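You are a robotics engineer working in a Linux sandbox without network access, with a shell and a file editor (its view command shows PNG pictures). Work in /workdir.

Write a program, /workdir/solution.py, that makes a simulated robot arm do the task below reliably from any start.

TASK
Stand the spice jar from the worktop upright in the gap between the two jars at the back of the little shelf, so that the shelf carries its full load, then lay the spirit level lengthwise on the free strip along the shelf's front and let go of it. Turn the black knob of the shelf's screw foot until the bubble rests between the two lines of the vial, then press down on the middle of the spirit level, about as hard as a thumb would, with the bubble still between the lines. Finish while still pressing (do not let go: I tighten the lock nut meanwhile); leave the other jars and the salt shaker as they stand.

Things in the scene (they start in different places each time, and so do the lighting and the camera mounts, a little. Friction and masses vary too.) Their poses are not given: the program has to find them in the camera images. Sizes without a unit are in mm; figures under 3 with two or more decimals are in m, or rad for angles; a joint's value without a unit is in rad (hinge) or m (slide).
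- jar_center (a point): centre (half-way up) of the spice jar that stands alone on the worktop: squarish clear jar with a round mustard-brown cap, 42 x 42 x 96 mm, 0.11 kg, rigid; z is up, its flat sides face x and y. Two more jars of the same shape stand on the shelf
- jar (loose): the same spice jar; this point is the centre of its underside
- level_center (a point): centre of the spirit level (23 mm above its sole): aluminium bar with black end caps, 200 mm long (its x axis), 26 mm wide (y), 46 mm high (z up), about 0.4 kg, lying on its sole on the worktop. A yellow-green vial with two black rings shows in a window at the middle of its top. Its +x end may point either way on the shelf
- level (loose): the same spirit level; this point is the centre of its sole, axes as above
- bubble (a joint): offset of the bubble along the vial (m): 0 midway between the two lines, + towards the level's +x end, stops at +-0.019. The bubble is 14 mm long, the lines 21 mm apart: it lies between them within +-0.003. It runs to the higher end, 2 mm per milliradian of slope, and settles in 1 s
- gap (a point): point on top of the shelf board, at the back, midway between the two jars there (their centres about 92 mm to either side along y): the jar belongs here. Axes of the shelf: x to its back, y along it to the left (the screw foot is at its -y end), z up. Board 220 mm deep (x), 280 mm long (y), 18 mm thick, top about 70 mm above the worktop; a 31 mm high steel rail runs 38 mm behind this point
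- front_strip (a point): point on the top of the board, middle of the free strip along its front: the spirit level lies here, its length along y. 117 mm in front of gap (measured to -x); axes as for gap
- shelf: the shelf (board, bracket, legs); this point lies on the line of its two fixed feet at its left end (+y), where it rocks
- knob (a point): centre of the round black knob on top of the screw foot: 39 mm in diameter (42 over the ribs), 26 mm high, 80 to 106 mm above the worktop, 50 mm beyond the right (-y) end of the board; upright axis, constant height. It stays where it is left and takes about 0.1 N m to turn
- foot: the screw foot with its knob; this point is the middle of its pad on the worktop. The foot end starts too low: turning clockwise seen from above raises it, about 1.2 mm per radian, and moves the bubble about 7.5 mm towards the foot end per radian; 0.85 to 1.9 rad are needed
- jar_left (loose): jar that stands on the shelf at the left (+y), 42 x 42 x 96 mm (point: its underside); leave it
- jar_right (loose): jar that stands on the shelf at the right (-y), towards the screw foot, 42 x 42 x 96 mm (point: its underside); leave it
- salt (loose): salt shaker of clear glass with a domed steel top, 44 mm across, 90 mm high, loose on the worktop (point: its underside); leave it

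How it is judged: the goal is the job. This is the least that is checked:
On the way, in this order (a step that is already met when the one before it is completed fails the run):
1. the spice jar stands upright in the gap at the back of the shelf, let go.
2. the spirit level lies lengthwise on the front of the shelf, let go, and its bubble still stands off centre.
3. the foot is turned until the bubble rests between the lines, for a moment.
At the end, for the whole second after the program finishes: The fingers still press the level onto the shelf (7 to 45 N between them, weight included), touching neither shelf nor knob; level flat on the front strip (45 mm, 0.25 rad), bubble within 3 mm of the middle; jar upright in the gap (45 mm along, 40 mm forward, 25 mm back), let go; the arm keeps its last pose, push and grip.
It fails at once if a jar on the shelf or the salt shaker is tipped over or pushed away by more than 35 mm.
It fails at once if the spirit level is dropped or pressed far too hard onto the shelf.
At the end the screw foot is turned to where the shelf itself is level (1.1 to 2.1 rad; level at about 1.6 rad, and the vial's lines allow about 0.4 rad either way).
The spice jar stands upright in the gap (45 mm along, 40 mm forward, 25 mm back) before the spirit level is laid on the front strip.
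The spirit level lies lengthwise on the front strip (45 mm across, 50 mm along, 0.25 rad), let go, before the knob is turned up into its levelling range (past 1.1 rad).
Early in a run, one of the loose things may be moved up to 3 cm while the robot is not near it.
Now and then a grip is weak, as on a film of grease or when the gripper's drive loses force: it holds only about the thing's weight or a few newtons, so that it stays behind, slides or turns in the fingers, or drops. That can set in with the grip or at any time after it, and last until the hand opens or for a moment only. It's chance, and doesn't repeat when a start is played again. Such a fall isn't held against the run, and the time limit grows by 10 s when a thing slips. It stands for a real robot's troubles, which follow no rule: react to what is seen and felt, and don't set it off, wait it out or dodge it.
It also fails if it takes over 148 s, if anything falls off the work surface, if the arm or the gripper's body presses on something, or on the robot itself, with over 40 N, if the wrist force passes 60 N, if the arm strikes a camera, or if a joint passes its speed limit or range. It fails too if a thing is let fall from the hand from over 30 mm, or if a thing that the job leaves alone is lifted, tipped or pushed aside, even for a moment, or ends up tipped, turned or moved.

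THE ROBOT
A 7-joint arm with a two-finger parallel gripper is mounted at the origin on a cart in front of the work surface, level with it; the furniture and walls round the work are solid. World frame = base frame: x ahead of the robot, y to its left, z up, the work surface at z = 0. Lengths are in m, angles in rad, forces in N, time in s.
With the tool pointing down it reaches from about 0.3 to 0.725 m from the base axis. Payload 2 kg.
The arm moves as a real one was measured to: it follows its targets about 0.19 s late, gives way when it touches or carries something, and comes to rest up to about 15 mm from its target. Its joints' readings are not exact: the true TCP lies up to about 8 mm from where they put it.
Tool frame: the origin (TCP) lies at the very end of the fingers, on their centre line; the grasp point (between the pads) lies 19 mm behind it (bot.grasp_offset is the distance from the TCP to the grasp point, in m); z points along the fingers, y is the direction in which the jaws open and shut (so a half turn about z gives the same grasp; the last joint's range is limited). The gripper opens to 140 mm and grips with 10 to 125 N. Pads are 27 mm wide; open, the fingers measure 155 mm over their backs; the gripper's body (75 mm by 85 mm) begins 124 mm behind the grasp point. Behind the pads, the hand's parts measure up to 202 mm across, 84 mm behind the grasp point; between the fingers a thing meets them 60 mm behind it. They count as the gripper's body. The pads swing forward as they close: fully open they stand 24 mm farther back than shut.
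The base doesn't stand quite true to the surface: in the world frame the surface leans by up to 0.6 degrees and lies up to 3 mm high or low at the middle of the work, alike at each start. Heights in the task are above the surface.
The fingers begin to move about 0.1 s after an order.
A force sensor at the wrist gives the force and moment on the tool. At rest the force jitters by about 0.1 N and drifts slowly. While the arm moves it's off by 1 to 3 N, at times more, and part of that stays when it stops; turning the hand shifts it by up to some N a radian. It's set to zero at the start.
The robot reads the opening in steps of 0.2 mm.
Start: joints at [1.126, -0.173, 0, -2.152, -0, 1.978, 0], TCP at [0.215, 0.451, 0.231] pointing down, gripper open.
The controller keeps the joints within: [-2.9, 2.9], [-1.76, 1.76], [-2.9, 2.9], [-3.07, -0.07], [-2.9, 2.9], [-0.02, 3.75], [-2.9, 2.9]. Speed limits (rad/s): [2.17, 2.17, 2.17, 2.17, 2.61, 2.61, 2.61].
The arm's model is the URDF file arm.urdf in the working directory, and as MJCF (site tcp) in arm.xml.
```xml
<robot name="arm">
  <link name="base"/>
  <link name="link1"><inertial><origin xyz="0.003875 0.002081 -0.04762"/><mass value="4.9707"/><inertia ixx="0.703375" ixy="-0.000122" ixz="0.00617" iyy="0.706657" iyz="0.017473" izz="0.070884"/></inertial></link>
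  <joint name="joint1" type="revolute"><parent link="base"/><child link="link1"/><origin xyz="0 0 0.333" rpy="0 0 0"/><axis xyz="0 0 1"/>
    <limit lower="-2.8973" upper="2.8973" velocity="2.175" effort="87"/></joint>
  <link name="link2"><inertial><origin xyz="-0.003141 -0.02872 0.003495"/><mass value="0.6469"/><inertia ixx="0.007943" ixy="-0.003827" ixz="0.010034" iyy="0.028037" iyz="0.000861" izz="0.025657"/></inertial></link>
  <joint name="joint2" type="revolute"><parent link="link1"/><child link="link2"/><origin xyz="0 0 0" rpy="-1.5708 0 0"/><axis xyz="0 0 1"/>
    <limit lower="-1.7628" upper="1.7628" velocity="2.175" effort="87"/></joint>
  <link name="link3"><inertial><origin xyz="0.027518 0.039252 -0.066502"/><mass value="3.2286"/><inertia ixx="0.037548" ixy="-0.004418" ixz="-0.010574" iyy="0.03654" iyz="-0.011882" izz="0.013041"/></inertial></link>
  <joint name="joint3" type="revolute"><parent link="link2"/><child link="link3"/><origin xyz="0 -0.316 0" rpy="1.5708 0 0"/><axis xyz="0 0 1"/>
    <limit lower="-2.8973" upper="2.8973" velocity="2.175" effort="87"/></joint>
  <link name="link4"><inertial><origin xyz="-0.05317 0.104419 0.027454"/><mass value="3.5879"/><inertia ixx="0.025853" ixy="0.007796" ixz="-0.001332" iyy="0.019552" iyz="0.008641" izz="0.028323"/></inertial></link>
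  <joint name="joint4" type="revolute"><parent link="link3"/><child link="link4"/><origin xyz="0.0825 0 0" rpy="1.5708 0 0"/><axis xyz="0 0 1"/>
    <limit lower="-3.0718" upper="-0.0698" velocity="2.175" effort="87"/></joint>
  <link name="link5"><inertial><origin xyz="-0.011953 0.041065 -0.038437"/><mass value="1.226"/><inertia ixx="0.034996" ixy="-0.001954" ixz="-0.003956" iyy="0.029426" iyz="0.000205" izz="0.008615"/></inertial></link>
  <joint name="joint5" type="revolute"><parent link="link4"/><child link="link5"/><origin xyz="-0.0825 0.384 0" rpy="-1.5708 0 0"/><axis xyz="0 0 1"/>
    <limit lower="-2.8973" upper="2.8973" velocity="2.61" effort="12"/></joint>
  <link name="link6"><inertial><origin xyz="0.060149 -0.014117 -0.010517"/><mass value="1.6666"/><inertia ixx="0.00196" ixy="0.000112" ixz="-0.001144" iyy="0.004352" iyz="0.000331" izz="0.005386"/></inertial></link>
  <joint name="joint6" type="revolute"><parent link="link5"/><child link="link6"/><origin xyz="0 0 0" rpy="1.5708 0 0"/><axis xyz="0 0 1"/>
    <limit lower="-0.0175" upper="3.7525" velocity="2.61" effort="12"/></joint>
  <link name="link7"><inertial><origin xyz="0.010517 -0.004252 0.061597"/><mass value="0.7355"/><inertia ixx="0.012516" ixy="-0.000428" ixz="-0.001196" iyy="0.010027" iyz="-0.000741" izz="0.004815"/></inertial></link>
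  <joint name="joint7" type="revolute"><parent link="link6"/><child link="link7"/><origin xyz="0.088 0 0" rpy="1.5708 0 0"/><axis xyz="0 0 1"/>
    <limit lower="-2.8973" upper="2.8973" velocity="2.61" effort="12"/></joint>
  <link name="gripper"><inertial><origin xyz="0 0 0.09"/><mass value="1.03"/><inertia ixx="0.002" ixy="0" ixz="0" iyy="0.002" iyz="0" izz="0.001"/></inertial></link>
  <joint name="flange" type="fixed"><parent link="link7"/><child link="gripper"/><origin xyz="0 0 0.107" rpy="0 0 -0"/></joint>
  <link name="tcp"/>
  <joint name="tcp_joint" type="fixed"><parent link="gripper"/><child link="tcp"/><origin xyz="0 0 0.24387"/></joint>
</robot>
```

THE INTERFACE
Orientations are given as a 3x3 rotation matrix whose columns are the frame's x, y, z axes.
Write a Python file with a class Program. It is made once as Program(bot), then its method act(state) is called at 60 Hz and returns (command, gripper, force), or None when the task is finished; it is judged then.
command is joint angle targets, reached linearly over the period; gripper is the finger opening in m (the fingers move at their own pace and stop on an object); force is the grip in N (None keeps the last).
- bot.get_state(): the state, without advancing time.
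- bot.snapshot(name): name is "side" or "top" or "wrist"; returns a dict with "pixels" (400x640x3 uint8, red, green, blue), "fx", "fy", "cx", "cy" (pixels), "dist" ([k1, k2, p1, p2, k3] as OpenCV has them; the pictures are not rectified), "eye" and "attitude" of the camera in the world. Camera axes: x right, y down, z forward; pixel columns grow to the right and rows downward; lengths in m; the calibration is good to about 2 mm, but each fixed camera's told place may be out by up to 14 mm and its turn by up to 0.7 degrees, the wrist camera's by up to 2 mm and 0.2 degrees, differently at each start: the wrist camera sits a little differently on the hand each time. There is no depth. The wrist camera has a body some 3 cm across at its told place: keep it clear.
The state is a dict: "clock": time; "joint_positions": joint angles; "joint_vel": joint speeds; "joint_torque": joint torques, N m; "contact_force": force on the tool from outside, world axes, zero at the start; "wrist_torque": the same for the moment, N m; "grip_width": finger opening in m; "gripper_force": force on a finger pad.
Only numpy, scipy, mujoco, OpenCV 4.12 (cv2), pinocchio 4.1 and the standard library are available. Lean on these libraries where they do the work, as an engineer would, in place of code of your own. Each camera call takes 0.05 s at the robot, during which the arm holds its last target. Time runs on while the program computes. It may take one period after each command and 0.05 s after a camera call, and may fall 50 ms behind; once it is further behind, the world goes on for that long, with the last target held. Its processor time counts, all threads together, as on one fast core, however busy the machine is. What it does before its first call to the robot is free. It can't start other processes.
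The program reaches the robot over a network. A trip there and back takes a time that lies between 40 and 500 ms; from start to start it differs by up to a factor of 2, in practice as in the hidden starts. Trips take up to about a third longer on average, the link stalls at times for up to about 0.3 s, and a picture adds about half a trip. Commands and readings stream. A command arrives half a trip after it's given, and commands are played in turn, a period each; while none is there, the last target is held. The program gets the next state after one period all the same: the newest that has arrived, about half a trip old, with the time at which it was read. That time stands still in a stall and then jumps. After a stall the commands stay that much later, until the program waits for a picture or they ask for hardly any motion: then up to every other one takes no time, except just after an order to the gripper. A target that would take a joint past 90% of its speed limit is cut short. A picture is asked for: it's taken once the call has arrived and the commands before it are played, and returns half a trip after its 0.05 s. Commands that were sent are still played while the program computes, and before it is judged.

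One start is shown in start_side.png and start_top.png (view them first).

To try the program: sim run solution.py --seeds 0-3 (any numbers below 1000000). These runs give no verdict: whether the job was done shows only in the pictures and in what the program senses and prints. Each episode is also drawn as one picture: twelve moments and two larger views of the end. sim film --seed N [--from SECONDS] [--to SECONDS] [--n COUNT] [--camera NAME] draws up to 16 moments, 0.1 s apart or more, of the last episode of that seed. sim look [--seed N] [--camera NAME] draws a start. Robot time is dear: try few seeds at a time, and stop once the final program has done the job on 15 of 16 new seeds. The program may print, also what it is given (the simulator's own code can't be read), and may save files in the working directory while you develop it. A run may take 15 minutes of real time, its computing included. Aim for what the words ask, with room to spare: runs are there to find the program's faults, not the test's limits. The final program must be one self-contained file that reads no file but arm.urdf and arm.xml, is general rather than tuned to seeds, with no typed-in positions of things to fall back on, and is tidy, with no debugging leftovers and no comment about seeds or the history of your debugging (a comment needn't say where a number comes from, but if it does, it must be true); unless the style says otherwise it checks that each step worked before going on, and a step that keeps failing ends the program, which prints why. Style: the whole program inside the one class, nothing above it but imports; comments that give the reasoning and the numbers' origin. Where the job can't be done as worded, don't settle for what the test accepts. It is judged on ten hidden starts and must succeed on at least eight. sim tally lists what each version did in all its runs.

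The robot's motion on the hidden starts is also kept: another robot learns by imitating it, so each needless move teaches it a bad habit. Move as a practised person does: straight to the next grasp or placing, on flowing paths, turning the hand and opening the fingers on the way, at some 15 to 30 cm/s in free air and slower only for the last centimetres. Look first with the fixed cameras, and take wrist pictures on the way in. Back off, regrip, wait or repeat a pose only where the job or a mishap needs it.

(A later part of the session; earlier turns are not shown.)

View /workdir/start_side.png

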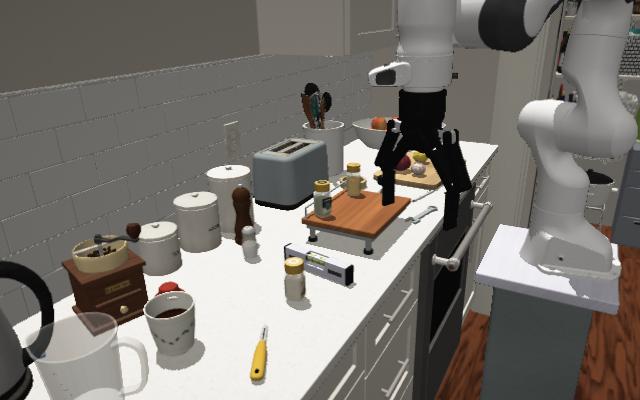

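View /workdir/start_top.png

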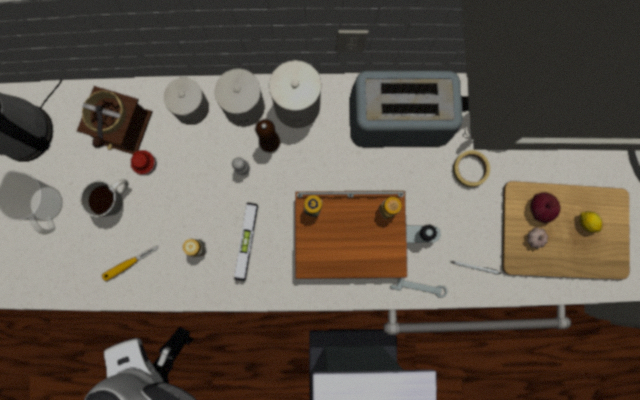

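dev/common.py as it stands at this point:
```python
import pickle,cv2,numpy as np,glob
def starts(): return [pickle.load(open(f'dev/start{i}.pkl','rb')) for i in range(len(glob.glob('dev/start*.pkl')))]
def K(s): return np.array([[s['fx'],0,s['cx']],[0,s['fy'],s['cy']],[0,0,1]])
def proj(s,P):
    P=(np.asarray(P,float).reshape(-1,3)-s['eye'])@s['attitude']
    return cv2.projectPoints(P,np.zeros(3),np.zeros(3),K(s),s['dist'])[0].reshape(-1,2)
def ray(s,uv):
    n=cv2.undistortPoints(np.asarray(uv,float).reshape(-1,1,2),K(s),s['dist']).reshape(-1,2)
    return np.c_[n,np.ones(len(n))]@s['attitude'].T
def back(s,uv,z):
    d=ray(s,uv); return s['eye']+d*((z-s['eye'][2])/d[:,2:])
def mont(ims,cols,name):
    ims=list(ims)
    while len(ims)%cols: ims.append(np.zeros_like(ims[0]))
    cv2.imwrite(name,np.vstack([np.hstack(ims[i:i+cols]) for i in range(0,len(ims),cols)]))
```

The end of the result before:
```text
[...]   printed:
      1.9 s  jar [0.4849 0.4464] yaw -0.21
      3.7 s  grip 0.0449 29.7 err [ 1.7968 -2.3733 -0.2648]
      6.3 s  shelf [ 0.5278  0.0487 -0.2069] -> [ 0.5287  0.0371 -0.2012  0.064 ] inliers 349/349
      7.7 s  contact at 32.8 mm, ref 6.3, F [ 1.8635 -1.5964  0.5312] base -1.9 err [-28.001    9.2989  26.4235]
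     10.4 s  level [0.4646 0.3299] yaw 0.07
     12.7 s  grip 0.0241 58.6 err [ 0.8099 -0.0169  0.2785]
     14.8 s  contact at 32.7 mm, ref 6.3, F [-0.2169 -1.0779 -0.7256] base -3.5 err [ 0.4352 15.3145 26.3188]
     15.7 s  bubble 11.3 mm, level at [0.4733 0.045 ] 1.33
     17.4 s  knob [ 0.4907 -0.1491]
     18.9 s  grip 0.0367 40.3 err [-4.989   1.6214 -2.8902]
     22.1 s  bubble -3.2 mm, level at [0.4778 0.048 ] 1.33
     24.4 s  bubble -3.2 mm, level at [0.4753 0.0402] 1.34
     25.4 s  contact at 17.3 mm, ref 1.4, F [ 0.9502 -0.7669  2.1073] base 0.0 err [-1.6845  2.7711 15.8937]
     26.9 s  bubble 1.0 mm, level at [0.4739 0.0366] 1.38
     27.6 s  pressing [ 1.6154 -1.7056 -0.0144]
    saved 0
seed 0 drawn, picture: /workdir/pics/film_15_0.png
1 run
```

```bash
cd /workdir; cat > dev/tr.py <<'E'
from common import *
import sys,mujoco
np.set_printoptions(precision=1,suppress=True,linewidth=200,floatmode='fixed')
m=mujoco.MjModel.from_xml_path('arm.xml');d=mujoco.MjData(m)
log,pics=pickle.load(open(f'dev/r{sys.argv[1]}.pkl','rb'))
a,b,k=float(sys.argv[2]),float(sys.argv[3]),int(sys.argv[4])
for i,(st,r,pose,lift) in enumerate(log):
    if a<=st['clock']<=b and i%k==0:
        d.qpos[:]=st['joint_positions'];mujoco.mj_kinematics(m,d);R=d.site_xmat[0].reshape(3,3)
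        print(f"{st['clock']:.2f}",'ref',pose[:3]*1000,f'{pose[3]:.2f}','tcp',d.site_xpos[0]*1000,f'{np.arctan2(R[1,0],R[0,0]):.2f}','tilt',R[:2,2]*1000,'F',st['contact_force'],'M',st['wrist_torque']*100,f"w {st['grip_width']*1000:.1f} g {st['gripper_force']:.0f} lift {lift:.1f}")
E
cat > dev/pp.py <<'E'
from common import *
import sys
log,pics=pickle.load(open(f'dev/r{sys.argv[1]}.pkl','rb'))
mont([p[1]['pixels'][...,::-1] for p in pics],3,'dev/o.png')
E
python3 dev/tr.py 0 0 30 9; python3 dev/pp.py 0
```

View /workdir/dev/o.png

View /workdir/pics/film_15_0.png

```text
0.00 ref [215.6 451.7 232.1] 1.13 tcp [215.6 451.7 232.1] 1.13 tilt [0.8 1.8] F [0.0 0.0 0.0] M [-0.1 -0.1 -0.2] w 140.1 g 0 lift 0.0
0.50 ref [218.2 451.7 231.3] 1.11 tcp [215.6 451.8 232.1] 1.13 tilt [0.8 1.8] F [-0.0 -0.1 -0.0] M [0.1 0.8 0.3] w 140.1 g 0 lift 0.0
0.65 ref [231.3 451.7 227.8] 1.05 tcp [215.6 451.8 232.1] 1.13 tilt [0.8 1.8] F [-0.1 -0.0  0.0] M [ 0.4 -0.1 -0.5] w 140.1 g 0 lift 0.0
0.80 ref [257.8 451.6 220.7] 0.92 tcp [215.7 451.7 232.0] 1.13 tilt [0.7 1.7] F [-0.5  0.4 -0.1] M [5.0 3.4 1.3] w 130.2 g 0 lift 0.0
0.95 ref [296.5 451.4 210.3] 0.72 tcp [220.7 450.5 230.9] 1.10 tilt [-0.3 -0.2] F [-1.4 -0.5 -0.2] M [ 0.3 13.4  2.4] w 95.6 g 0 lift 0.0
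1.10 ref [342.6 451.2 197.9] 0.49 tcp [238.7 450.2 226.4] 1.01 tilt [0.1 0.9] F [-0.9 -0.0  0.0] M [ 0.7 14.1  1.1] w 95.0 g 0 lift 0.0
1.26 ref [389.7 450.9 185.2] 0.26 tcp [272.3 450.0 217.6] 0.84 tilt [0.7 1.9] F [-0.9 -0.0 -0.0] M [ 0.2 10.8  1.9] w 95.0 g 0 lift 0.0
1.40 ref [431.1 450.7 169.0] 0.05 tcp [312.1 450.0 207.2] 0.65 tilt [1.5 2.4] F [ 0.3  0.9 -0.4] M [-0.3  6.3  0.1] w 95.0 g 0 lift 0.0
1.55 ref [461.6 450.6 136.6] -0.10 tcp [359.0 450.0 195.1] 0.41 tilt [2.4 2.3] F [0.9 0.1 0.3] M [-0.8  1.5 -2.0] w 95.0 g 0 lift 0.0
1.70 ref [478.4 450.5 116.7] -0.18 tcp [404.8 449.9 183.3] 0.18 tilt [3.4 2.4] F [ 1.8 -0.8 -0.1] M [-1.4 -3.6 -2.6] w 95.0 g 0 lift 0.0
1.85 ref [483.4 450.5 115.0] -0.21 tcp [442.9 449.1 162.8] -0.01 tilt [3.4 1.4] F [ 2.9 -1.5  1.3] M [ 0.5 -8.9 -3.6] w 95.0 g 0 lift 0.0
2.52 ref [484.0 449.1 115.0] -0.21 tcp [484.9 449.0 116.4] -0.21 tilt [5.2 1.9] F [ 1.3 -1.6 -0.2] M [ 0.1  5.2 -1.7] w 95.0 g 0 lift 0.0
2.66 ref [484.9 446.4 108.9] -0.21 tcp [484.9 449.0 116.3] -0.21 tilt [5.1 1.7] F [ 1.4 -1.6 -0.1] M [-0.4  4.1 -1.4] w 95.0 g 0 lift 0.0
2.81 ref [484.9 446.4  84.9] -0.21 tcp [484.9 449.0 116.3] -0.21 tilt [5.1 1.7] F [ 1.4 -1.6 -0.1] M [-0.3  4.5 -2.1] w 95.0 g 0 lift 0.0
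2.96 ref [484.9 446.4  57.3] -0.21 tcp [486.2 446.1 115.5] -0.21 tilt [3.7 0.5] F [ 1.6 -1.6  0.8] M [ 0.0  0.7 -2.8] w 75.1 g 0 lift 0.0
3.11 ref [484.9 446.4  45.3] -0.21 tcp [485.7 443.1 104.3] -0.21 tilt [ 0.8 -2.2] F [ 1.8 -0.9  1.7] M [ 3.1  4.8 -2.3] w 74.9 g 0 lift 0.0
3.26 ref [484.9 446.4  45.0] -0.21 tcp [485.5 442.8  75.0] -0.21 tilt [ 0.5 -2.8] F [ 1.9 -1.6 -0.2] M [ 1.5  3.5 -2.4] w 74.9 g 0 lift 0.0
3.42 ref [484.9 446.4  45.0] -0.21 tcp [485.4 442.6  48.2] -0.21 tilt [-0.4 -3.9] F [ 1.0 -1.8 -1.7] M [ 0.1  3.9 -2.1] w 74.9 g 0 lift 0.0
3.57 ref [484.9 446.4  45.0] -0.21 tcp [485.7 442.9  44.2] -0.21 tilt [ 0.0 -3.5] F [ 1.4 -1.7  0.3] M [ 2.2  3.4 -1.9] w 74.9 g 0 lift 0.0
3.71 ref [484.9 446.4  45.0] -0.21 tcp [486.2 443.5  44.5] -0.21 tilt [ 1.7 -1.9] F [ 1.9 -0.4  0.8] M [46.4 -3.6 -0.1] w 50.6 g 1 lift 0.0
3.86 ref [484.9 446.4  52.0] -0.21 tcp [486.9 444.2  45.0] -0.21 tilt [ 3.7 -0.0] F [ 0.4 -2.5  2.0] M [-32.2  48.3  -2.4] w 44.3 g 41 lift 0.8
4.01 ref [484.9 446.4  82.4] -0.21 tcp [486.9 444.2  45.0] -0.21 tilt [ 3.7 -0.0] F [ 0.4 -2.3  2.0] M [-33.4  49.0  -2.0] w 44.3 g 41 lift 1.1
4.16 ref [484.9 446.1 122.5] -0.21 tcp [486.9 444.2  45.1] -0.21 tilt [3.8 0.1] F [ 0.4 -2.5  0.6] M [-24.7  44.3  -2.0] w 44.3 g 40 lift 1.1
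4.31 ref [485.0 442.0 146.7] -0.21 tcp [485.6 443.1  55.6] -0.21 tilt [ 0.2 -3.1] F [ 1.3 -1.9 -4.9] M [-7.3  7.8 -1.8] w 44.3 g 40 lift 1.1
4.47 ref [485.1 429.8 149.7] -0.21 tcp [486.3 443.8  97.1] -0.21 tilt [-0.6 -3.5] F [ 1.4 -0.7 -2.6] M [ 1.8  1.6 -2.3] w 44.3 g 40 lift 1.1
4.61 ref [485.3 407.6 149.7] -0.21 tcp [486.8 443.9 136.2] -0.21 tilt [ 1.4 -1.4] F [ 1.8 -0.9  0.9] M [ 9.2  0.9 -1.9] w 44.3 g 40 lift 1.1
4.76 ref [485.6 375.4 149.7] -0.21 tcp [486.5 438.0 152.2] -0.21 tilt [ 1.0 -1.5] F [ 2.2 -0.2  0.7] M [ 33.1 -19.6  -1.2] w 44.3 g 40 lift 1.1
4.92 ref [486.0 334.8 149.7] -0.21 tcp [485.7 420.4 148.0] -0.21 tilt [-3.2 -5.0] F [ 1.7 -0.6 -1.9] M [14.8  1.4 -1.1] w 44.3 g 40 lift 1.1
5.06 ref [486.4 288.2 149.7] -0.21 tcp [486.8 396.1 146.7] -0.21 tilt [-3.0 -4.3] F [ 1.4 -1.2 -2.4] M [12.9  1.3 -2.3] w 44.3 g 40 lift 1.1
5.21 ref [486.9 239.0 149.7] -0.21 tcp [487.9 360.9 147.8] -0.21 tilt [-2.4 -3.2] F [ 1.7 -1.8 -2.1] M [10.5  1.7 -1.6] w 44.3 g 40 lift 1.1
5.37 ref [487.4 190.6 149.7] -0.21 tcp [488.8 315.3 148.7] -0.21 tilt [-2.1 -2.3] F [ 1.3 -1.2 -1.4] M [ 6.2  1.8 -1.2] w 44.3 g 40 lift 1.1
5.51 ref [487.8 146.7 149.7] -0.21 tcp [489.3 269.9 148.8] -0.21 tilt [-2.4 -1.9] F [ 1.1 -2.2 -1.1] M [ 1.4  1.7 -1.6] w 44.3 g 40 lift 1.1
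5.66 ref [488.1 110.2 149.7] -0.21 tcp [489.6 220.6 148.6] -0.21 tilt [-3.0 -1.5] F [ 1.8 -1.4 -1.3] M [-3.8  1.6 -2.7] w 44.3 g 40 lift 1.1
5.81 ref [488.4  83.1 149.7] -0.21 tcp [489.6 173.7 148.4] -0.21 tilt [-3.5 -0.9] F [ 2.0 -2.3 -1.1] M [-6.2  3.0 -2.2] w 44.3 g 40 lift 1.1
5.96 ref [488.5  66.1 149.7] -0.21 tcp [489.4 132.6 148.4] -0.21 tilt [-3.6 -0.4] F [ 2.0 -2.1 -1.3] M [-10.8   2.6  -2.0] w 44.3 g 40 lift 1.1
6.11 ref [488.6  58.5 149.7] -0.21 tcp [489.2  99.5 148.4] -0.21 tilt [-3.5  0.1] F [ 1.6 -2.3 -1.3] M [-11.9   3.9  -2.3] w 44.3 g 40 lift 1.1
6.26 ref [488.6  56.9 149.7] -0.21 tcp [488.9  76.1 148.6] -0.21 tilt [-3.2  0.4] F [ 0.8 -2.8 -1.4] M [-12.1   3.2  -2.4] w 44.3 g 40 lift 1.1
6.92 ref [491.2  56.1 149.6] -0.21 tcp [488.3  57.0 148.9] -0.21 tilt [-2.3  0.7] F [ 1.3 -1.6 -1.6] M [-0.3  4.3 -1.8] w 44.3 g 40 lift 1.1
7.07 ref [510.1  50.1 148.7] -0.21 tcp [488.3  57.0 148.9] -0.21 tilt [-2.4  0.7] F [ 1.4 -1.5 -1.6] M [-0.1  4.4 -2.3] w 44.3 g 40 lift 1.1
7.22 ref [543.6  39.3 147.0] -0.20 tcp [488.3  57.0 148.9] -0.21 tilt [-2.3  0.7] F [ 1.3 -1.4 -1.6] M [ 0.2  4.7 -1.6] w 44.3 g 40 lift 1.1
7.37 ref [574.7  29.4 138.5] -0.20 tcp [493.4  55.0 149.1] -0.21 tilt [-0.3  0.9] F [-0.6 -0.9 -1.4] M [ 7.7 37.9 -1.2] w 44.3 g 40 lift 1.1
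7.52 ref [588.6  24.9 123.3] -0.20 tcp [519.7  47.1 148.9] -0.21 tilt [3.5 0.6] F [ 0.5 -1.3 -1.5] M [ 3.4 21.2 -1.4] w 44.3 g 40 lift 1.1
7.67 ref [589.4  24.7 121.1] -0.20 tcp [555.8  35.8 148.1] -0.20 tilt [ 4.6 -0.2] F [ 1.5 -1.7 -1.5] M [-3.3 -4.5 -1.5] w 44.3 g 40 lift 1.1
7.82 ref [589.4  24.7 147.5] -0.20 tcp [582.1  27.0 134.9] -0.20 tilt [ 2.8 -1.1] F [ 3.5 -1.6 -1.4] M [ -8.3 -20.9  -3.0] w 44.3 g 40 lift -1.0
7.97 ref [589.4  24.7 147.5] -0.20 tcp [588.4  24.2 121.1] -0.20 tilt [-1.1 -1.5] F [ 1.5 -1.9 -3.2] M [-3.7  5.7 -1.8] w 44.3 g 40 lift 0.0
8.12 ref [589.4  24.7 147.5] -0.20 tcp [590.1  24.2 123.5] -0.20 tilt [ 2.8 -1.4] F [ 0.9 -1.6 -8.8] M [-3.4  8.8 -1.6] w 44.3 g 40 lift 0.0
8.27 ref [589.4  24.7 147.5] -0.20 tcp [590.6  24.2 149.7] -0.20 tilt [ 0.7 -1.2] F [ 1.6 -1.7  2.2] M [-6.5  7.2 -1.3] w 48.5 g 0 lift 0.0
8.42 ref [583.4  25.9 152.5] -0.20 tcp [590.7  24.2 151.9] -0.20 tilt [ 2.8 -1.1] F [ 1.3 -2.4 -0.1] M [-29.7   4.6   1.9] w 62.0 g 0 lift 0.0
8.57 ref [561.3  30.4 171.0] -0.20 tcp [590.6  24.3 151.9] -0.20 tilt [ 2.5 -1.1] F [ 1.6 -1.5 -0.2] M [ 7.7  3.4 -2.7] w 62.0 g 0 lift 0.0
8.72 ref [541.5  35.7 187.2] -0.20 tcp [590.6  24.3 151.9] -0.20 tilt [ 2.5 -1.1] F [ 2.1 -1.5 -0.5] M [ 6.0 -2.3 -2.7] w 62.0 g 0 lift 0.0
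8.87 ref [536.1  45.0 189.3] -0.19 tcp [580.1  25.8 157.8] -0.20 tilt [ 1.1 -0.6] F [ 2.6 -1.9 -2.3] M [ -0.1 -15.2  -3.4] w 62.0 g 0 lift 0.0
9.02 ref [531.1  65.2 188.0] -0.17 tcp [554.9  30.7 177.8] -0.20 tilt [-0.9 -0.2] F [ 0.6 -1.7  0.9] M [ 0.4 16.6 -1.4] w 62.0 g 0 lift 0.0
9.17 ref [523.2  97.5 185.9] -0.15 tcp [539.5  36.7 191.5] -0.20 tilt [1.5 0.2] F [ 0.3 -2.2  1.5] M [-4.5 22.5 -2.3] w 62.0 g 0 lift 0.0
9.32 ref [513.0 139.2 183.1] -0.11 tcp [534.1  49.2 188.9] -0.19 tilt [-4.8 -0.3] F [ 2.1 -2.7 -0.3] M [-14.2   1.5  -2.5] w 62.0 g 0 lift 0.0
9.47 ref [501.5 186.3 180.0] -0.07 tcp [528.7  74.6 186.1] -0.16 tilt [-3.6 -0.4] F [ 1.7 -2.9  0.5] M [-11.8   0.8  -2.4] w 62.0 g 0 lift 0.0
9.62 ref [489.9 233.4 176.3] -0.03 tcp [520.7 109.5 184.1] -0.13 tilt [-2.1 -0.4] F [ 2.9 -2.2  0.5] M [-8.1  2.0 -2.5] w 62.0 g 0 lift 0.0
9.77 ref [479.7 275.3 156.9] 0.01 tcp [509.6 153.7 182.1] -0.09 tilt [-0.5 -0.2] F [ 1.6 -1.1  0.6] M [ 0.3  2.4 -1.6] w 62.0 g 0 lift 0.0
9.92 ref [471.7 307.7 119.6] 0.04 tcp [497.7 200.9 179.0] -0.05 tilt [0.2 0.0] F [ 1.1 -0.7 -0.9] M [ 0.8  6.7 -2.1] w 62.0 g 0 lift 0.0
10.07 ref [466.7 328.1  90.7] 0.06 tcp [487.5 246.5 173.5] -0.01 tilt [0.5 0.3] F [ 1.5 -0.1  1.3] M [ 7.2  3.8 -1.2] w 62.0 g 0 lift 0.0
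10.22 ref [464.6 337.0  85.1] 0.07 tcp [478.5 287.6 144.6] 0.02 tilt [0.7 0.7] F [0.0 0.6 1.7] M [12.6  4.4 -1.0] w 62.0 g 0 lift 0.0
10.38 ref [464.3 338.3  85.0] 0.07 tcp [471.6 315.4 104.0] 0.05 tilt [-0.0  0.6] F [ 1.2 -0.7 -2.2] M [11.5  6.9 -0.6] w 62.0 g 0 lift 0.0
11.52 ref [464.5 330.8  84.3] 0.07 tcp [466.6 337.3  85.6] 0.07 tilt [3.5 3.4] F [ 1.3 -1.2 -0.0] M [-1.1  4.4 -1.8] w 62.0 g 0 lift 0.0
11.68 ref [464.6 329.9  70.1] 0.07 tcp [466.6 337.3  85.6] 0.07 tilt [3.5 3.4] F [ 1.2 -1.4 -0.1] M [-0.7  5.1 -1.8] w 62.0 g 0 lift 0.0
11.82 ref [464.6 329.9  41.8] 0.07 tcp [466.8 336.6  85.5] 0.06 tilt [3.4 3.0] F [1.5 0.8 0.6] M [29.1 -4.1  0.5] w 62.0 g 0 lift 0.0
11.97 ref [464.6 329.9  19.5] 0.07 tcp [465.3 328.8  81.7] 0.06 tilt [-0.4  0.1] F [ 1.6 -2.4  1.5] M [-12.4   1.2  -2.0] w 62.0 g 0 lift 0.0
12.12 ref [464.6 329.9  15.0] 0.07 tcp [464.8 328.5  59.0] 0.06 tilt [-0.1  0.3] F [ 1.8 -1.5  0.6] M [ 2.3  3.7 -1.5] w 62.0 g 0 lift 0.0
12.27 ref [464.6 329.9  15.0] 0.07 tcp [464.2 328.1  30.0] 0.07 tilt [-1.1 -0.3] F [ 1.1 -0.9 -1.5] M [ 0.1  6.5 -1.3] w 62.0 g 0 lift 0.0
12.42 ref [464.6 329.9  15.0] 0.07 tcp [464.2 328.1  14.5] 0.07 tilt [-1.8 -0.7] F [ 1.2 -0.8 -1.8] M [ 1.0  2.6 -1.4] w 62.0 g 0 lift 0.0
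12.57 ref [464.6 329.9  15.0] 0.07 tcp [464.7 328.5  14.5] 0.07 tilt [-0.5  0.2] F [ 1.4 -1.3 -0.3] M [-1.9  6.4 -2.3] w 56.1 g 0 lift 0.0
12.72 ref [464.6 329.9  15.0] 0.07 tcp [465.4 329.9  15.3] 0.07 tilt [2.3 3.1] F [-1.4 -1.7 -2.4] M [12.3 90.8 27.2] w 24.1 g 59 lift 0.0
12.87 ref [464.6 329.9  24.2] 0.07 tcp [465.5 329.8  15.2] 0.07 tilt [2.5 3.2] F [ 1.0 -1.0  2.4] M [-0.7 24.5 -3.3] w 24.1 g 60 lift 3.1
13.02 ref [464.6 329.9  56.9] 0.07 tcp [465.5 329.8  15.2] 0.07 tilt [2.5 3.2] F [ 1.2 -0.9  2.3] M [-2.4 21.2 -4.0] w 24.1 g 60 lift 3.9
13.18 ref [464.6 329.7  96.5] 0.07 tcp [465.6 329.9  15.5] 0.07 tilt [3.0 3.5] F [ 1.6 -0.8 -4.1] M [ 8.9  3.7 -4.7] w 24.1 g 59 lift 3.9
13.32 ref [464.8 323.7 118.3] 0.09 tcp [463.4 328.3  27.6] 0.07 tilt [-3.0 -0.7] F [ 1.1 -2.0 -7.6] M [-10.6  10.7  -0.6] w 24.1 g 59 lift 3.9
13.47 ref [465.5 305.3 120.3] 0.18 tcp [465.0 329.4  68.8] 0.07 tilt [-2.8 -0.7] F [ 0.8 -0.7 -3.4] M [-0.2 -1.3 -1.4] w 24.1 g 59 lift 3.9
13.62 ref [466.6 273.1 120.3] 0.33 tcp [466.8 329.9 111.8] 0.07 tilt [1.6 2.3] F [ 0.9 -0.0 -1.5] M [16.4 -2.5 -3.1] w 24.1 g 59 lift 3.9
13.77 ref [468.2 229.9 120.3] 0.53 tcp [466.7 321.4 124.2] 0.11 tilt [1.9 2.3] F [ 1.8  1.0 -0.9] M [ 41.8 -23.0  -3.2] w 24.1 g 59 lift 3.9
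13.92 ref [470.0 181.1 120.3] 0.75 tcp [465.7 296.8 120.0] 0.22 tilt [-3.5 -1.6] F [ 0.4 -0.2 -4.6] M [21.1  2.8 -2.3] w 24.1 g 59 lift 3.9
14.07 ref [471.7 133.4 120.3] 0.97 tcp [468.2 257.6 118.5] 0.40 tilt [-2.4 -0.8] F [ 1.5  1.1 -2.9] M [14.6  0.3 -1.9] w 24.1 g 59 lift 3.9
14.22 ref [473.2  93.2 120.3] 1.16 tcp [470.7 213.7 119.3] 0.60 tilt [-1.5 -0.0] F [ 1.5 -0.2 -4.2] M [ 4.8 -1.1 -0.2] w 24.1 g 59 lift 3.9
14.37 ref [474.2  65.3 118.6] 1.29 tcp [472.9 164.4 120.1] 0.82 tilt [-0.9  0.7] F [ 0.3 -0.5 -3.9] M [-7.1 -1.7 -0.3] w 24.1 g 59 lift 3.9
14.52 ref [474.7  51.3 100.9] 1.35 tcp [474.3 118.8 120.1] 1.04 tilt [-1.1  1.0] F [ 0.5  0.0 -3.3] M [-14.0  -0.7   1.5] w 24.1 g 59 lift 3.9
14.67 ref [474.8  48.1  93.3] 1.37 tcp [474.9  82.6 119.9] 1.21 tilt [-1.9  1.1] F [-0.3 -1.2 -3.8] M [-14.4   1.6   1.6] w 24.1 g 59 lift 3.9
14.82 ref [474.8  48.1  97.1] 1.37 tcp [475.4  59.4 115.3] 1.32 tilt [-0.7  1.3] F [-0.7 -0.8 -0.8] M [-19.3  -0.1   2.1] w 24.1 g 59 lift 2.9
14.97 ref [474.8  48.1 117.9] 1.37 tcp [474.8  49.5  94.8] 1.36 tilt [-0.7  1.1] F [-0.8 -0.8 -6.2] M [-16.3   1.8   1.1] w 24.1 g 59 lift 0.0
15.12 ref [474.8  48.1 117.9] 1.37 tcp [474.3  48.3  90.5] 1.37 tilt [-2.5  0.8] F [-0.4  0.3 -2.9] M [ 3.0 -6.5  0.3] w 24.1 g 59 lift 0.0
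15.27 ref [474.8  48.1 117.9] 1.37 tcp [475.6  48.2  97.4] 1.37 tilt [-0.4  1.1] F [ 0.3  0.2 -8.0] M [  0.4 -28.2  -0.8] w 24.1 g 59 lift 0.0
15.42 ref [474.8  48.1 118.6] 1.37 tcp [474.0  48.0 114.3] 1.37 tilt [-7.1  0.7] F [-0.8 -0.2  0.7] M [-1.4  2.7  0.8] w 40.1 g 0 lift 0.0
15.57 ref [474.8  48.1 133.5] 1.37 tcp [475.3  48.2 118.6] 1.37 tilt [-0.3  1.4] F [-0.3 -0.0  0.2] M [-1.6  2.2  0.2] w 62.0 g 0 lift 0.0
15.72 ref [474.8  48.1 140.0] 1.37 tcp [475.5  48.2 119.3] 1.37 tilt [0.7 1.6] F [-0.2  0.1 -0.2] M [-0.8  3.3 -0.1] w 62.0 g 0 lift 0.0
16.37 ref [475.2  43.0 139.7] 1.37 tcp [474.6  48.1 139.7] 1.37 tilt [-4.4  1.3] F [-0.5 -0.1  0.0] M [-0.2  2.4  0.7] w 62.0 g 0 lift 0.0
16.52 ref [477.0  20.6 138.6] 1.36 tcp [474.5  48.1 139.5] 1.37 tilt [-4.9  1.2] F [-0.5  0.2  0.2] M [-0.6  1.7  0.0] w 62.0 g 0 lift 0.0
16.67 ref [480.3 -19.6 136.6] 1.36 tcp [474.5  47.8 139.5] 1.37 tilt [-4.9  1.2] F [-0.5  0.9  0.2] M [ 9.0  1.7 -0.9] w 67.7 g 0 lift 0.0
16.82 ref [484.2 -68.1 134.1] 1.35 tcp [475.4  38.4 139.6] 1.37 tilt [-4.6  1.4] F [-0.4  2.0  0.3] M [20.3  4.3  0.0] w 67.9 g 0 lift 0.0
16.97 ref [ 487.7 -111.9  131.9] 1.34 tcp [477.7   9.8 139.3] 1.36 tilt [-2.8  1.6] F [-1.0  1.0  0.5] M [15.8  5.2  0.3] w 67.9 g 0 lift 0.0
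17.12 ref [ 490.0 -139.8  130.5] 1.34 tcp [481.9 -34.7 136.5] 1.35 tilt [-0.2  1.6] F [-0.4  1.0  1.1] M [3.7 3.5 0.1] w 67.9 g 0 lift 0.0
17.27 ref [ 490.7 -148.8  130.0] 1.33 tcp [486.3 -83.0 133.3] 1.34 tilt [-0.5  1.4] F [-0.4 -0.8  0.6] M [-9.7  2.6 -0.0] w 67.9 g 0 lift 0.0
17.93 ref [ 490.7 -149.1  129.9] 1.33 tcp [ 491.3 -147.5  129.8] 1.34 tilt [0.2 0.8] F [-0.5  0.3 -0.0] M [ 0.7  3.5 -0.2] w 67.9 g 0 lift 0.0
18.08 ref [ 490.7 -149.1  117.8] 1.33 tcp [ 491.3 -147.5  129.8] 1.34 tilt [0.2 0.8] F [-0.4  0.2 -0.1] M [0.2 3.9 0.1] w 67.9 g 0 lift 0.0
18.23 ref [ 490.7 -149.1   92.6] 1.33 tcp [ 491.3 -147.5  129.8] 1.34 tilt [0.2 0.8] F [-0.4  0.1  0.0] M [ 0.4  4.4 -0.1] w 67.9 g 0 lift 0.0
18.38 ref [ 490.7 -149.1   85.0] 1.33 tcp [ 491.1 -147.8  128.7] 1.34 tilt [-1.1  1.2] F [-0.4  0.5  2.3] M [3.5 6.1 0.3] w 67.9 g 0 lift 0.0
18.52 ref [ 490.7 -149.1   85.0] 1.33 tcp [ 490.8 -148.5  108.7] 1.33 tilt [-1.1  0.9] F [-0.6 -0.1  0.5] M [-0.2  2.9  0.5] w 67.9 g 0 lift 0.0
18.68 ref [ 490.7 -149.1   85.0] 1.33 tcp [ 489.8 -148.4   84.1] 1.33 tilt [-3.4  1.3] F [-0.3  0.2 -2.5] M [-1.4  5.4  0.1] w 67.9 g 0 lift 0.0
18.82 ref [ 490.7 -149.1   85.0] 1.33 tcp [ 490.1 -148.5   82.3] 1.33 tilt [-2.7  1.1] F [-0.4  0.2  0.4] M [0.1 2.8 0.2] w 63.9 g 0 lift 0.0
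18.98 ref [ 490.7 -149.1   85.0] 1.33 tcp [ 485.9 -147.5   82.3] 1.34 tilt [-11.9   3.9] F [-3.6  1.3  5.4] M [ 40.1 104.2  -0.8] w 36.5 g 42 lift 0.0
19.12 ref [ 490.7 -149.1   85.0] 1.33 tcp [ 485.9 -147.5   82.3] 1.34 tilt [-11.9   3.9] F [-3.6  1.1  3.3] M [ 35.4 104.9   1.7] w 36.5 g 42 lift 0.0
19.28 ref [ 490.7 -149.1   85.0] 1.29 tcp [ 485.9 -147.5   82.3] 1.34 tilt [-11.9   3.9] F [-3.8  1.2  3.3] M [ 35.6 104.0   2.5] w 36.5 g 42 lift 0.0
19.43 ref [ 490.7 -149.1   85.0] 1.23 tcp [ 485.9 -147.5   82.3] 1.34 tilt [-11.9   3.9] F [-3.6  1.2  3.3] M [ 37.3 104.5   2.2] w 36.5 g 42 lift 0.0
19.57 ref [ 490.7 -149.1   85.0] 1.13 tcp [ 485.9 -147.5   82.3] 1.32 tilt [-11.9   3.9] F [-4.1  1.4  3.8] M [ 41.8 120.1  13.1] w 36.5 g 42 lift 0.0
19.73 ref [ 490.7 -149.1   85.0] 1.00 tcp [ 485.9 -147.5   82.3] 1.28 tilt [-11.9   3.9] F [-6.2  1.8  5.0] M [ 55.4 175.0  14.8] w 36.5 g 42 lift 0.0
19.88 ref [ 490.7 -149.1   85.0] 0.84 tcp [ 485.7 -147.4   82.3] 1.21 tilt [-12.0   3.9] F [-6.5  1.5  4.6] M [ 58.2 175.7  14.9] w 36.5 g 42 lift 0.0
20.03 ref [ 490.7 -149.1   85.0] 0.67 tcp [ 485.3 -147.3   82.3] 1.09 tilt [-12.1   4.0] F [-6.1  2.3  4.8] M [ 74.1 173.4  15.4] w 36.5 g 42 lift 0.0
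20.18 ref [ 490.7 -149.1   85.0] 0.49 tcp [ 485.0 -147.1   82.3] 0.96 tilt [-12.3   4.0] F [-6.0  2.2  5.4] M [ 73.0 176.5  14.5] w 36.5 g 42 lift 0.0
20.32 ref [ 490.7 -149.1   85.0] 0.32 tcp [ 484.6 -146.8   82.3] 0.79 tilt [-12.5   4.1] F [-5.8  2.9  4.7] M [ 73.5 182.7  14.1] w 36.5 g 42 lift 0.0
20.48 ref [ 490.7 -149.1   85.0] 0.16 tcp [ 484.3 -146.4   82.3] 0.62 tilt [-12.7   4.2] F [-6.3  2.9  5.3] M [ 74.8 191.1  14.5] w 36.5 g 42 lift 0.0
20.62 ref [ 490.7 -149.1   85.0] 0.03 tcp [ 484.0 -145.9   82.3] 0.44 tilt [-12.8   4.2] F [-5.7  2.6  5.0] M [ 87.0 203.8  14.0] w 36.5 g 42 lift 0.0
20.77 ref [ 490.7 -149.1   85.0] -0.07 tcp [ 483.8 -145.4   82.4] 0.27 tilt [-13.0   4.3] F [-6.3  2.5  5.7] M [ 96.8 211.7  12.6] w 36.5 g 42 lift 0.0
20.93 ref [ 490.7 -149.1   85.0] -0.13 tcp [ 483.7 -145.0   82.4] 0.12 tilt [-13.1   4.3] F [-6.0  2.5  5.2] M [109.0 215.2  12.1] w 36.5 g 42 lift 0.0
21.07 ref [ 490.7 -149.1   85.0] -0.16 tcp [ 483.7 -144.6   82.4] 0.00 tilt [-13.1   4.4] F [-5.1  2.5  5.7] M [119.7 216.1  10.9] w 36.5 g 42 lift 0.0
21.23 ref [ 490.7 -149.1   85.0] -0.17 tcp [ 483.7 -144.3   82.4] -0.08 tilt [-13.1   4.4] F [-5.0  2.4  5.9] M [127.8 216.1  10.5] w 36.5 g 42 lift 0.0
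21.38 ref [ 490.7 -149.1   85.0] -0.17 tcp [ 483.7 -144.2   82.4] -0.14 tilt [-13.1   4.4] F [-5.7  2.6  6.1] M [131.5 215.6  10.3] w 36.5 g 42 lift 0.0
21.53 ref [ 490.7 -149.1   85.0] -0.17 tcp [ 483.7 -144.1   82.4] -0.16 tilt [-13.1   4.4] F [-5.7  2.7  5.9] M [132.1 216.1  10.3] w 36.5 g 42 lift 0.0
21.68 ref [ 490.7 -149.1   85.0] -0.17 tcp [ 483.8 -144.1   82.4] -0.16 tilt [-13.1   4.4] F [-5.5  2.5  5.6] M [131.7 215.8  10.7] w 36.5 g 42 lift 0.0
21.82 ref [ 490.7 -149.1   85.0] -0.17 tcp [ 483.7 -144.1   82.4] -0.16 tilt [-13.1   4.4] F [-5.4  2.5  5.7] M [132.9 215.9  10.8] w 36.5 g 42 lift 0.0
21.98 ref [ 490.7 -149.1   85.0] -0.17 tcp [ 483.8 -144.1   82.4] -0.16 tilt [-13.1   4.4] F [-5.5  2.5  5.8] M [132.1 216.1  10.7] w 36.5 g 42 lift 0.0
22.63 ref [ 490.7 -149.1   85.0] -0.17 tcp [ 483.8 -144.1   82.4] -0.16 tilt [-13.1   4.4] F [-5.5  2.5  5.6] M [132.1 215.2  10.6] w 36.5 g 42 lift 0.0
22.78 ref [ 490.7 -149.1   85.0] -0.17 tcp [ 483.7 -144.1   82.4] -0.16 tilt [-13.1   4.4] F [-5.4  2.5  5.7] M [131.8 216.0  10.1] w 36.5 g 42 lift 0.0
22.93 ref [ 490.7 -149.1   85.0] -0.17 tcp [ 483.7 -144.1   82.4] -0.16 tilt [-13.1   4.4] F [-5.5  2.6  5.7] M [131.9 215.5  10.6] w 36.5 g 42 lift 0.0
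23.08 ref [ 490.7 -149.1   86.0] -0.17 tcp [ 485.4 -144.9   82.1] -0.16 tilt [-8.4  3.0] F [ 1.3 -1.4  0.1] M [ 1.4  2.5 -2.0] w 54.9 g 0 lift 0.0
23.24 ref [ 490.7 -149.1  104.5] -0.17 tcp [ 487.7 -146.7   82.7] -0.16 tilt [-0.9  0.7] F [ 1.3 -1.6  0.1] M [ 0.3  5.5 -1.9] w 62.0 g 0 lift 0.0
23.38 ref [ 490.7 -148.8  131.9] -0.17 tcp [ 487.9 -147.1   82.7] -0.16 tilt [-0.2  0.5] F [ 1.4 -1.4 -0.1] M [ 1.1  6.9 -2.1] w 62.0 g 0 lift 0.0
23.53 ref [ 489.9 -139.6  139.8] -0.17 tcp [ 488.6 -147.3   85.6] -0.16 tilt [0.8 0.2] F [ 1.2 -0.9 -3.3] M [ 0.8 12.6 -2.1] w 62.0 g 0 lift 0.0
23.68 ref [ 487.3 -111.2  139.0] -0.17 tcp [ 490.8 -147.9  112.9] -0.16 tilt [-0.7  0.8] F [-0.1 -1.6 -0.1] M [ 0.5  5.8 -1.7] w 62.0 g 0 lift 0.0
23.83 ref [483.3 -67.0 137.9] -0.18 tcp [ 492.4 -147.9  140.5] -0.17 tilt [ 2.4 -0.0] F [ 2.4 -2.6  2.8] M [-11.7   1.3  -2.8] w 62.0 g 0 lift 0.0
23.98 ref [479.0 -18.6 136.6] -0.19 tcp [ 489.0 -134.0  141.0] -0.17 tilt [-3.7  1.7] F [ 1.9 -3.7  0.2] M [-20.7   5.6  -3.0] w 62.0 g 0 lift 0.0
24.13 ref [475.5  20.5 135.6] -0.20 tcp [486.1 -98.6 137.4] -0.17 tilt [-4.1  1.4] F [ 1.6 -2.4 -0.0] M [-13.5   3.9  -2.9] w 62.0 g 0 lift 0.0
24.28 ref [473.6  41.1 135.1] -0.20 tcp [482.8 -50.0 136.3] -0.18 tilt [-2.6  0.3] F [ 2.3 -1.1  0.5] M [ 2.3  5.0 -1.9] w 36.3 g 0 lift 0.0
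24.44 ref [473.3  45.0 135.0] -0.20 tcp [478.8  -0.9 135.8] -0.19 tilt [-1.4 -0.2] F [ 0.6 -1.1  0.1] M [15.8  7.1 -1.5] w 36.1 g 0 lift 0.0
25.08 ref [474.6  41.9 126.6] -0.20 tcp [473.6  43.2 134.8] -0.20 tilt [-1.5 -0.2] F [ 1.4 -1.6 -0.1] M [ 0.7  5.5 -2.0] w 36.1 g 0 lift 0.0
25.23 ref [475.3  40.2 121.2] -0.20 tcp [473.6  43.2 134.8] -0.20 tilt [-1.5 -0.2] F [ 1.5 -1.8 -0.1] M [ 0.3  5.6 -2.0] w 36.1 g 0 lift 0.0
25.38 ref [475.3  40.2 117.4] -0.20 tcp [473.5  43.1 134.3] -0.20 tilt [-1.2 -0.2] F [ 1.1 -1.3  1.5] M [ 4.3  6.4 -1.5] w 36.1 g 0 lift 0.0
25.54 ref [475.3  40.2 133.3] -0.20 tcp [475.0  40.9 122.0] -0.20 tilt [0.1 0.1] F [ 1.9 -2.4 -2.0] M [-7.9  4.7 -2.3] w 36.1 g 0 lift -1.0
25.68 ref [475.3  40.2 133.3] -0.20 tcp [475.0  40.8 119.5] -0.20 tilt [-0.9  0.1] F [ 1.1 -1.4  0.2] M [ 2.5  5.4 -2.1] w 36.1 g 0 lift -2.8
25.83 ref [475.3  40.2 133.3] -0.20 tcp [475.8  40.9 118.5] -0.20 tilt [1.3 0.3] F [ 1.4 -1.7 -4.4] M [ 0.3 12.8 -2.2] w 36.1 g 0 lift -8.5
25.99 ref [475.3  40.2 133.3] -0.20 tcp [475.9  40.9 135.3] -0.20 tilt [0.4 0.1] F [ 1.3 -1.6  1.1] M [ 1.5  2.5 -2.2] w 36.1 g 0 lift -11.9
26.13 ref [475.3  40.2 133.3] -0.20 tcp [474.9  40.8 135.1] -0.20 tilt [-2.3 -0.1] F [ 1.7 -1.7  0.1] M [ 0.8  2.7 -2.6] w 36.1 g 0 lift -12.0
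26.28 ref [475.3  40.2 133.3] -0.20 tcp [470.6  40.5 130.4] -0.20 tilt [-13.1  -1.0] F [ 1.3 -1.3  0.5] M [ 0.3  1.4 -2.0] w 36.1 g 0 lift -12.0
26.43 ref [475.3  40.2 133.3] -0.20 tcp [464.2  39.9 122.1] -0.20 tilt [-31.5  -2.6] F [ 1.5 -2.2 -0.6] M [ 0.5  2.4 -2.0] w 36.1 g 0 lift -12.0
26.58 ref [475.3  40.2 133.3] -0.20 tcp [462.0  39.7 118.1] -0.20 tilt [-40.1  -3.3] F [ 1.4 -1.7 -0.3] M [ 1.4 -2.3 -1.9] w 36.1 g 0 lift -12.0
26.73 ref [475.3  40.2 133.3] -0.20 tcp [461.8  39.7 117.8] -0.20 tilt [-40.8  -3.3] F [ 1.4 -1.7 -0.3] M [ 0.0 -2.2 -1.9] w 36.1 g 0 lift -12.0
26.88 ref [475.3  40.2 133.3] -0.20 tcp [461.8  39.7 117.8] -0.20 tilt [-40.8  -3.3] F [ 1.4 -1.7 -0.2] M [ 0.5 -2.7 -1.2] w 36.1 g 0 lift -12.0
26.92 ref [475.3  40.2 133.3] -0.20 tcp [461.8  39.7 117.8] -0.20 tilt [-40.8  -3.3] F [ 1.5 -1.7 -0.0] M [ 1.1 -3.4 -1.8] w 36.1 g 0 lift -12.0
```

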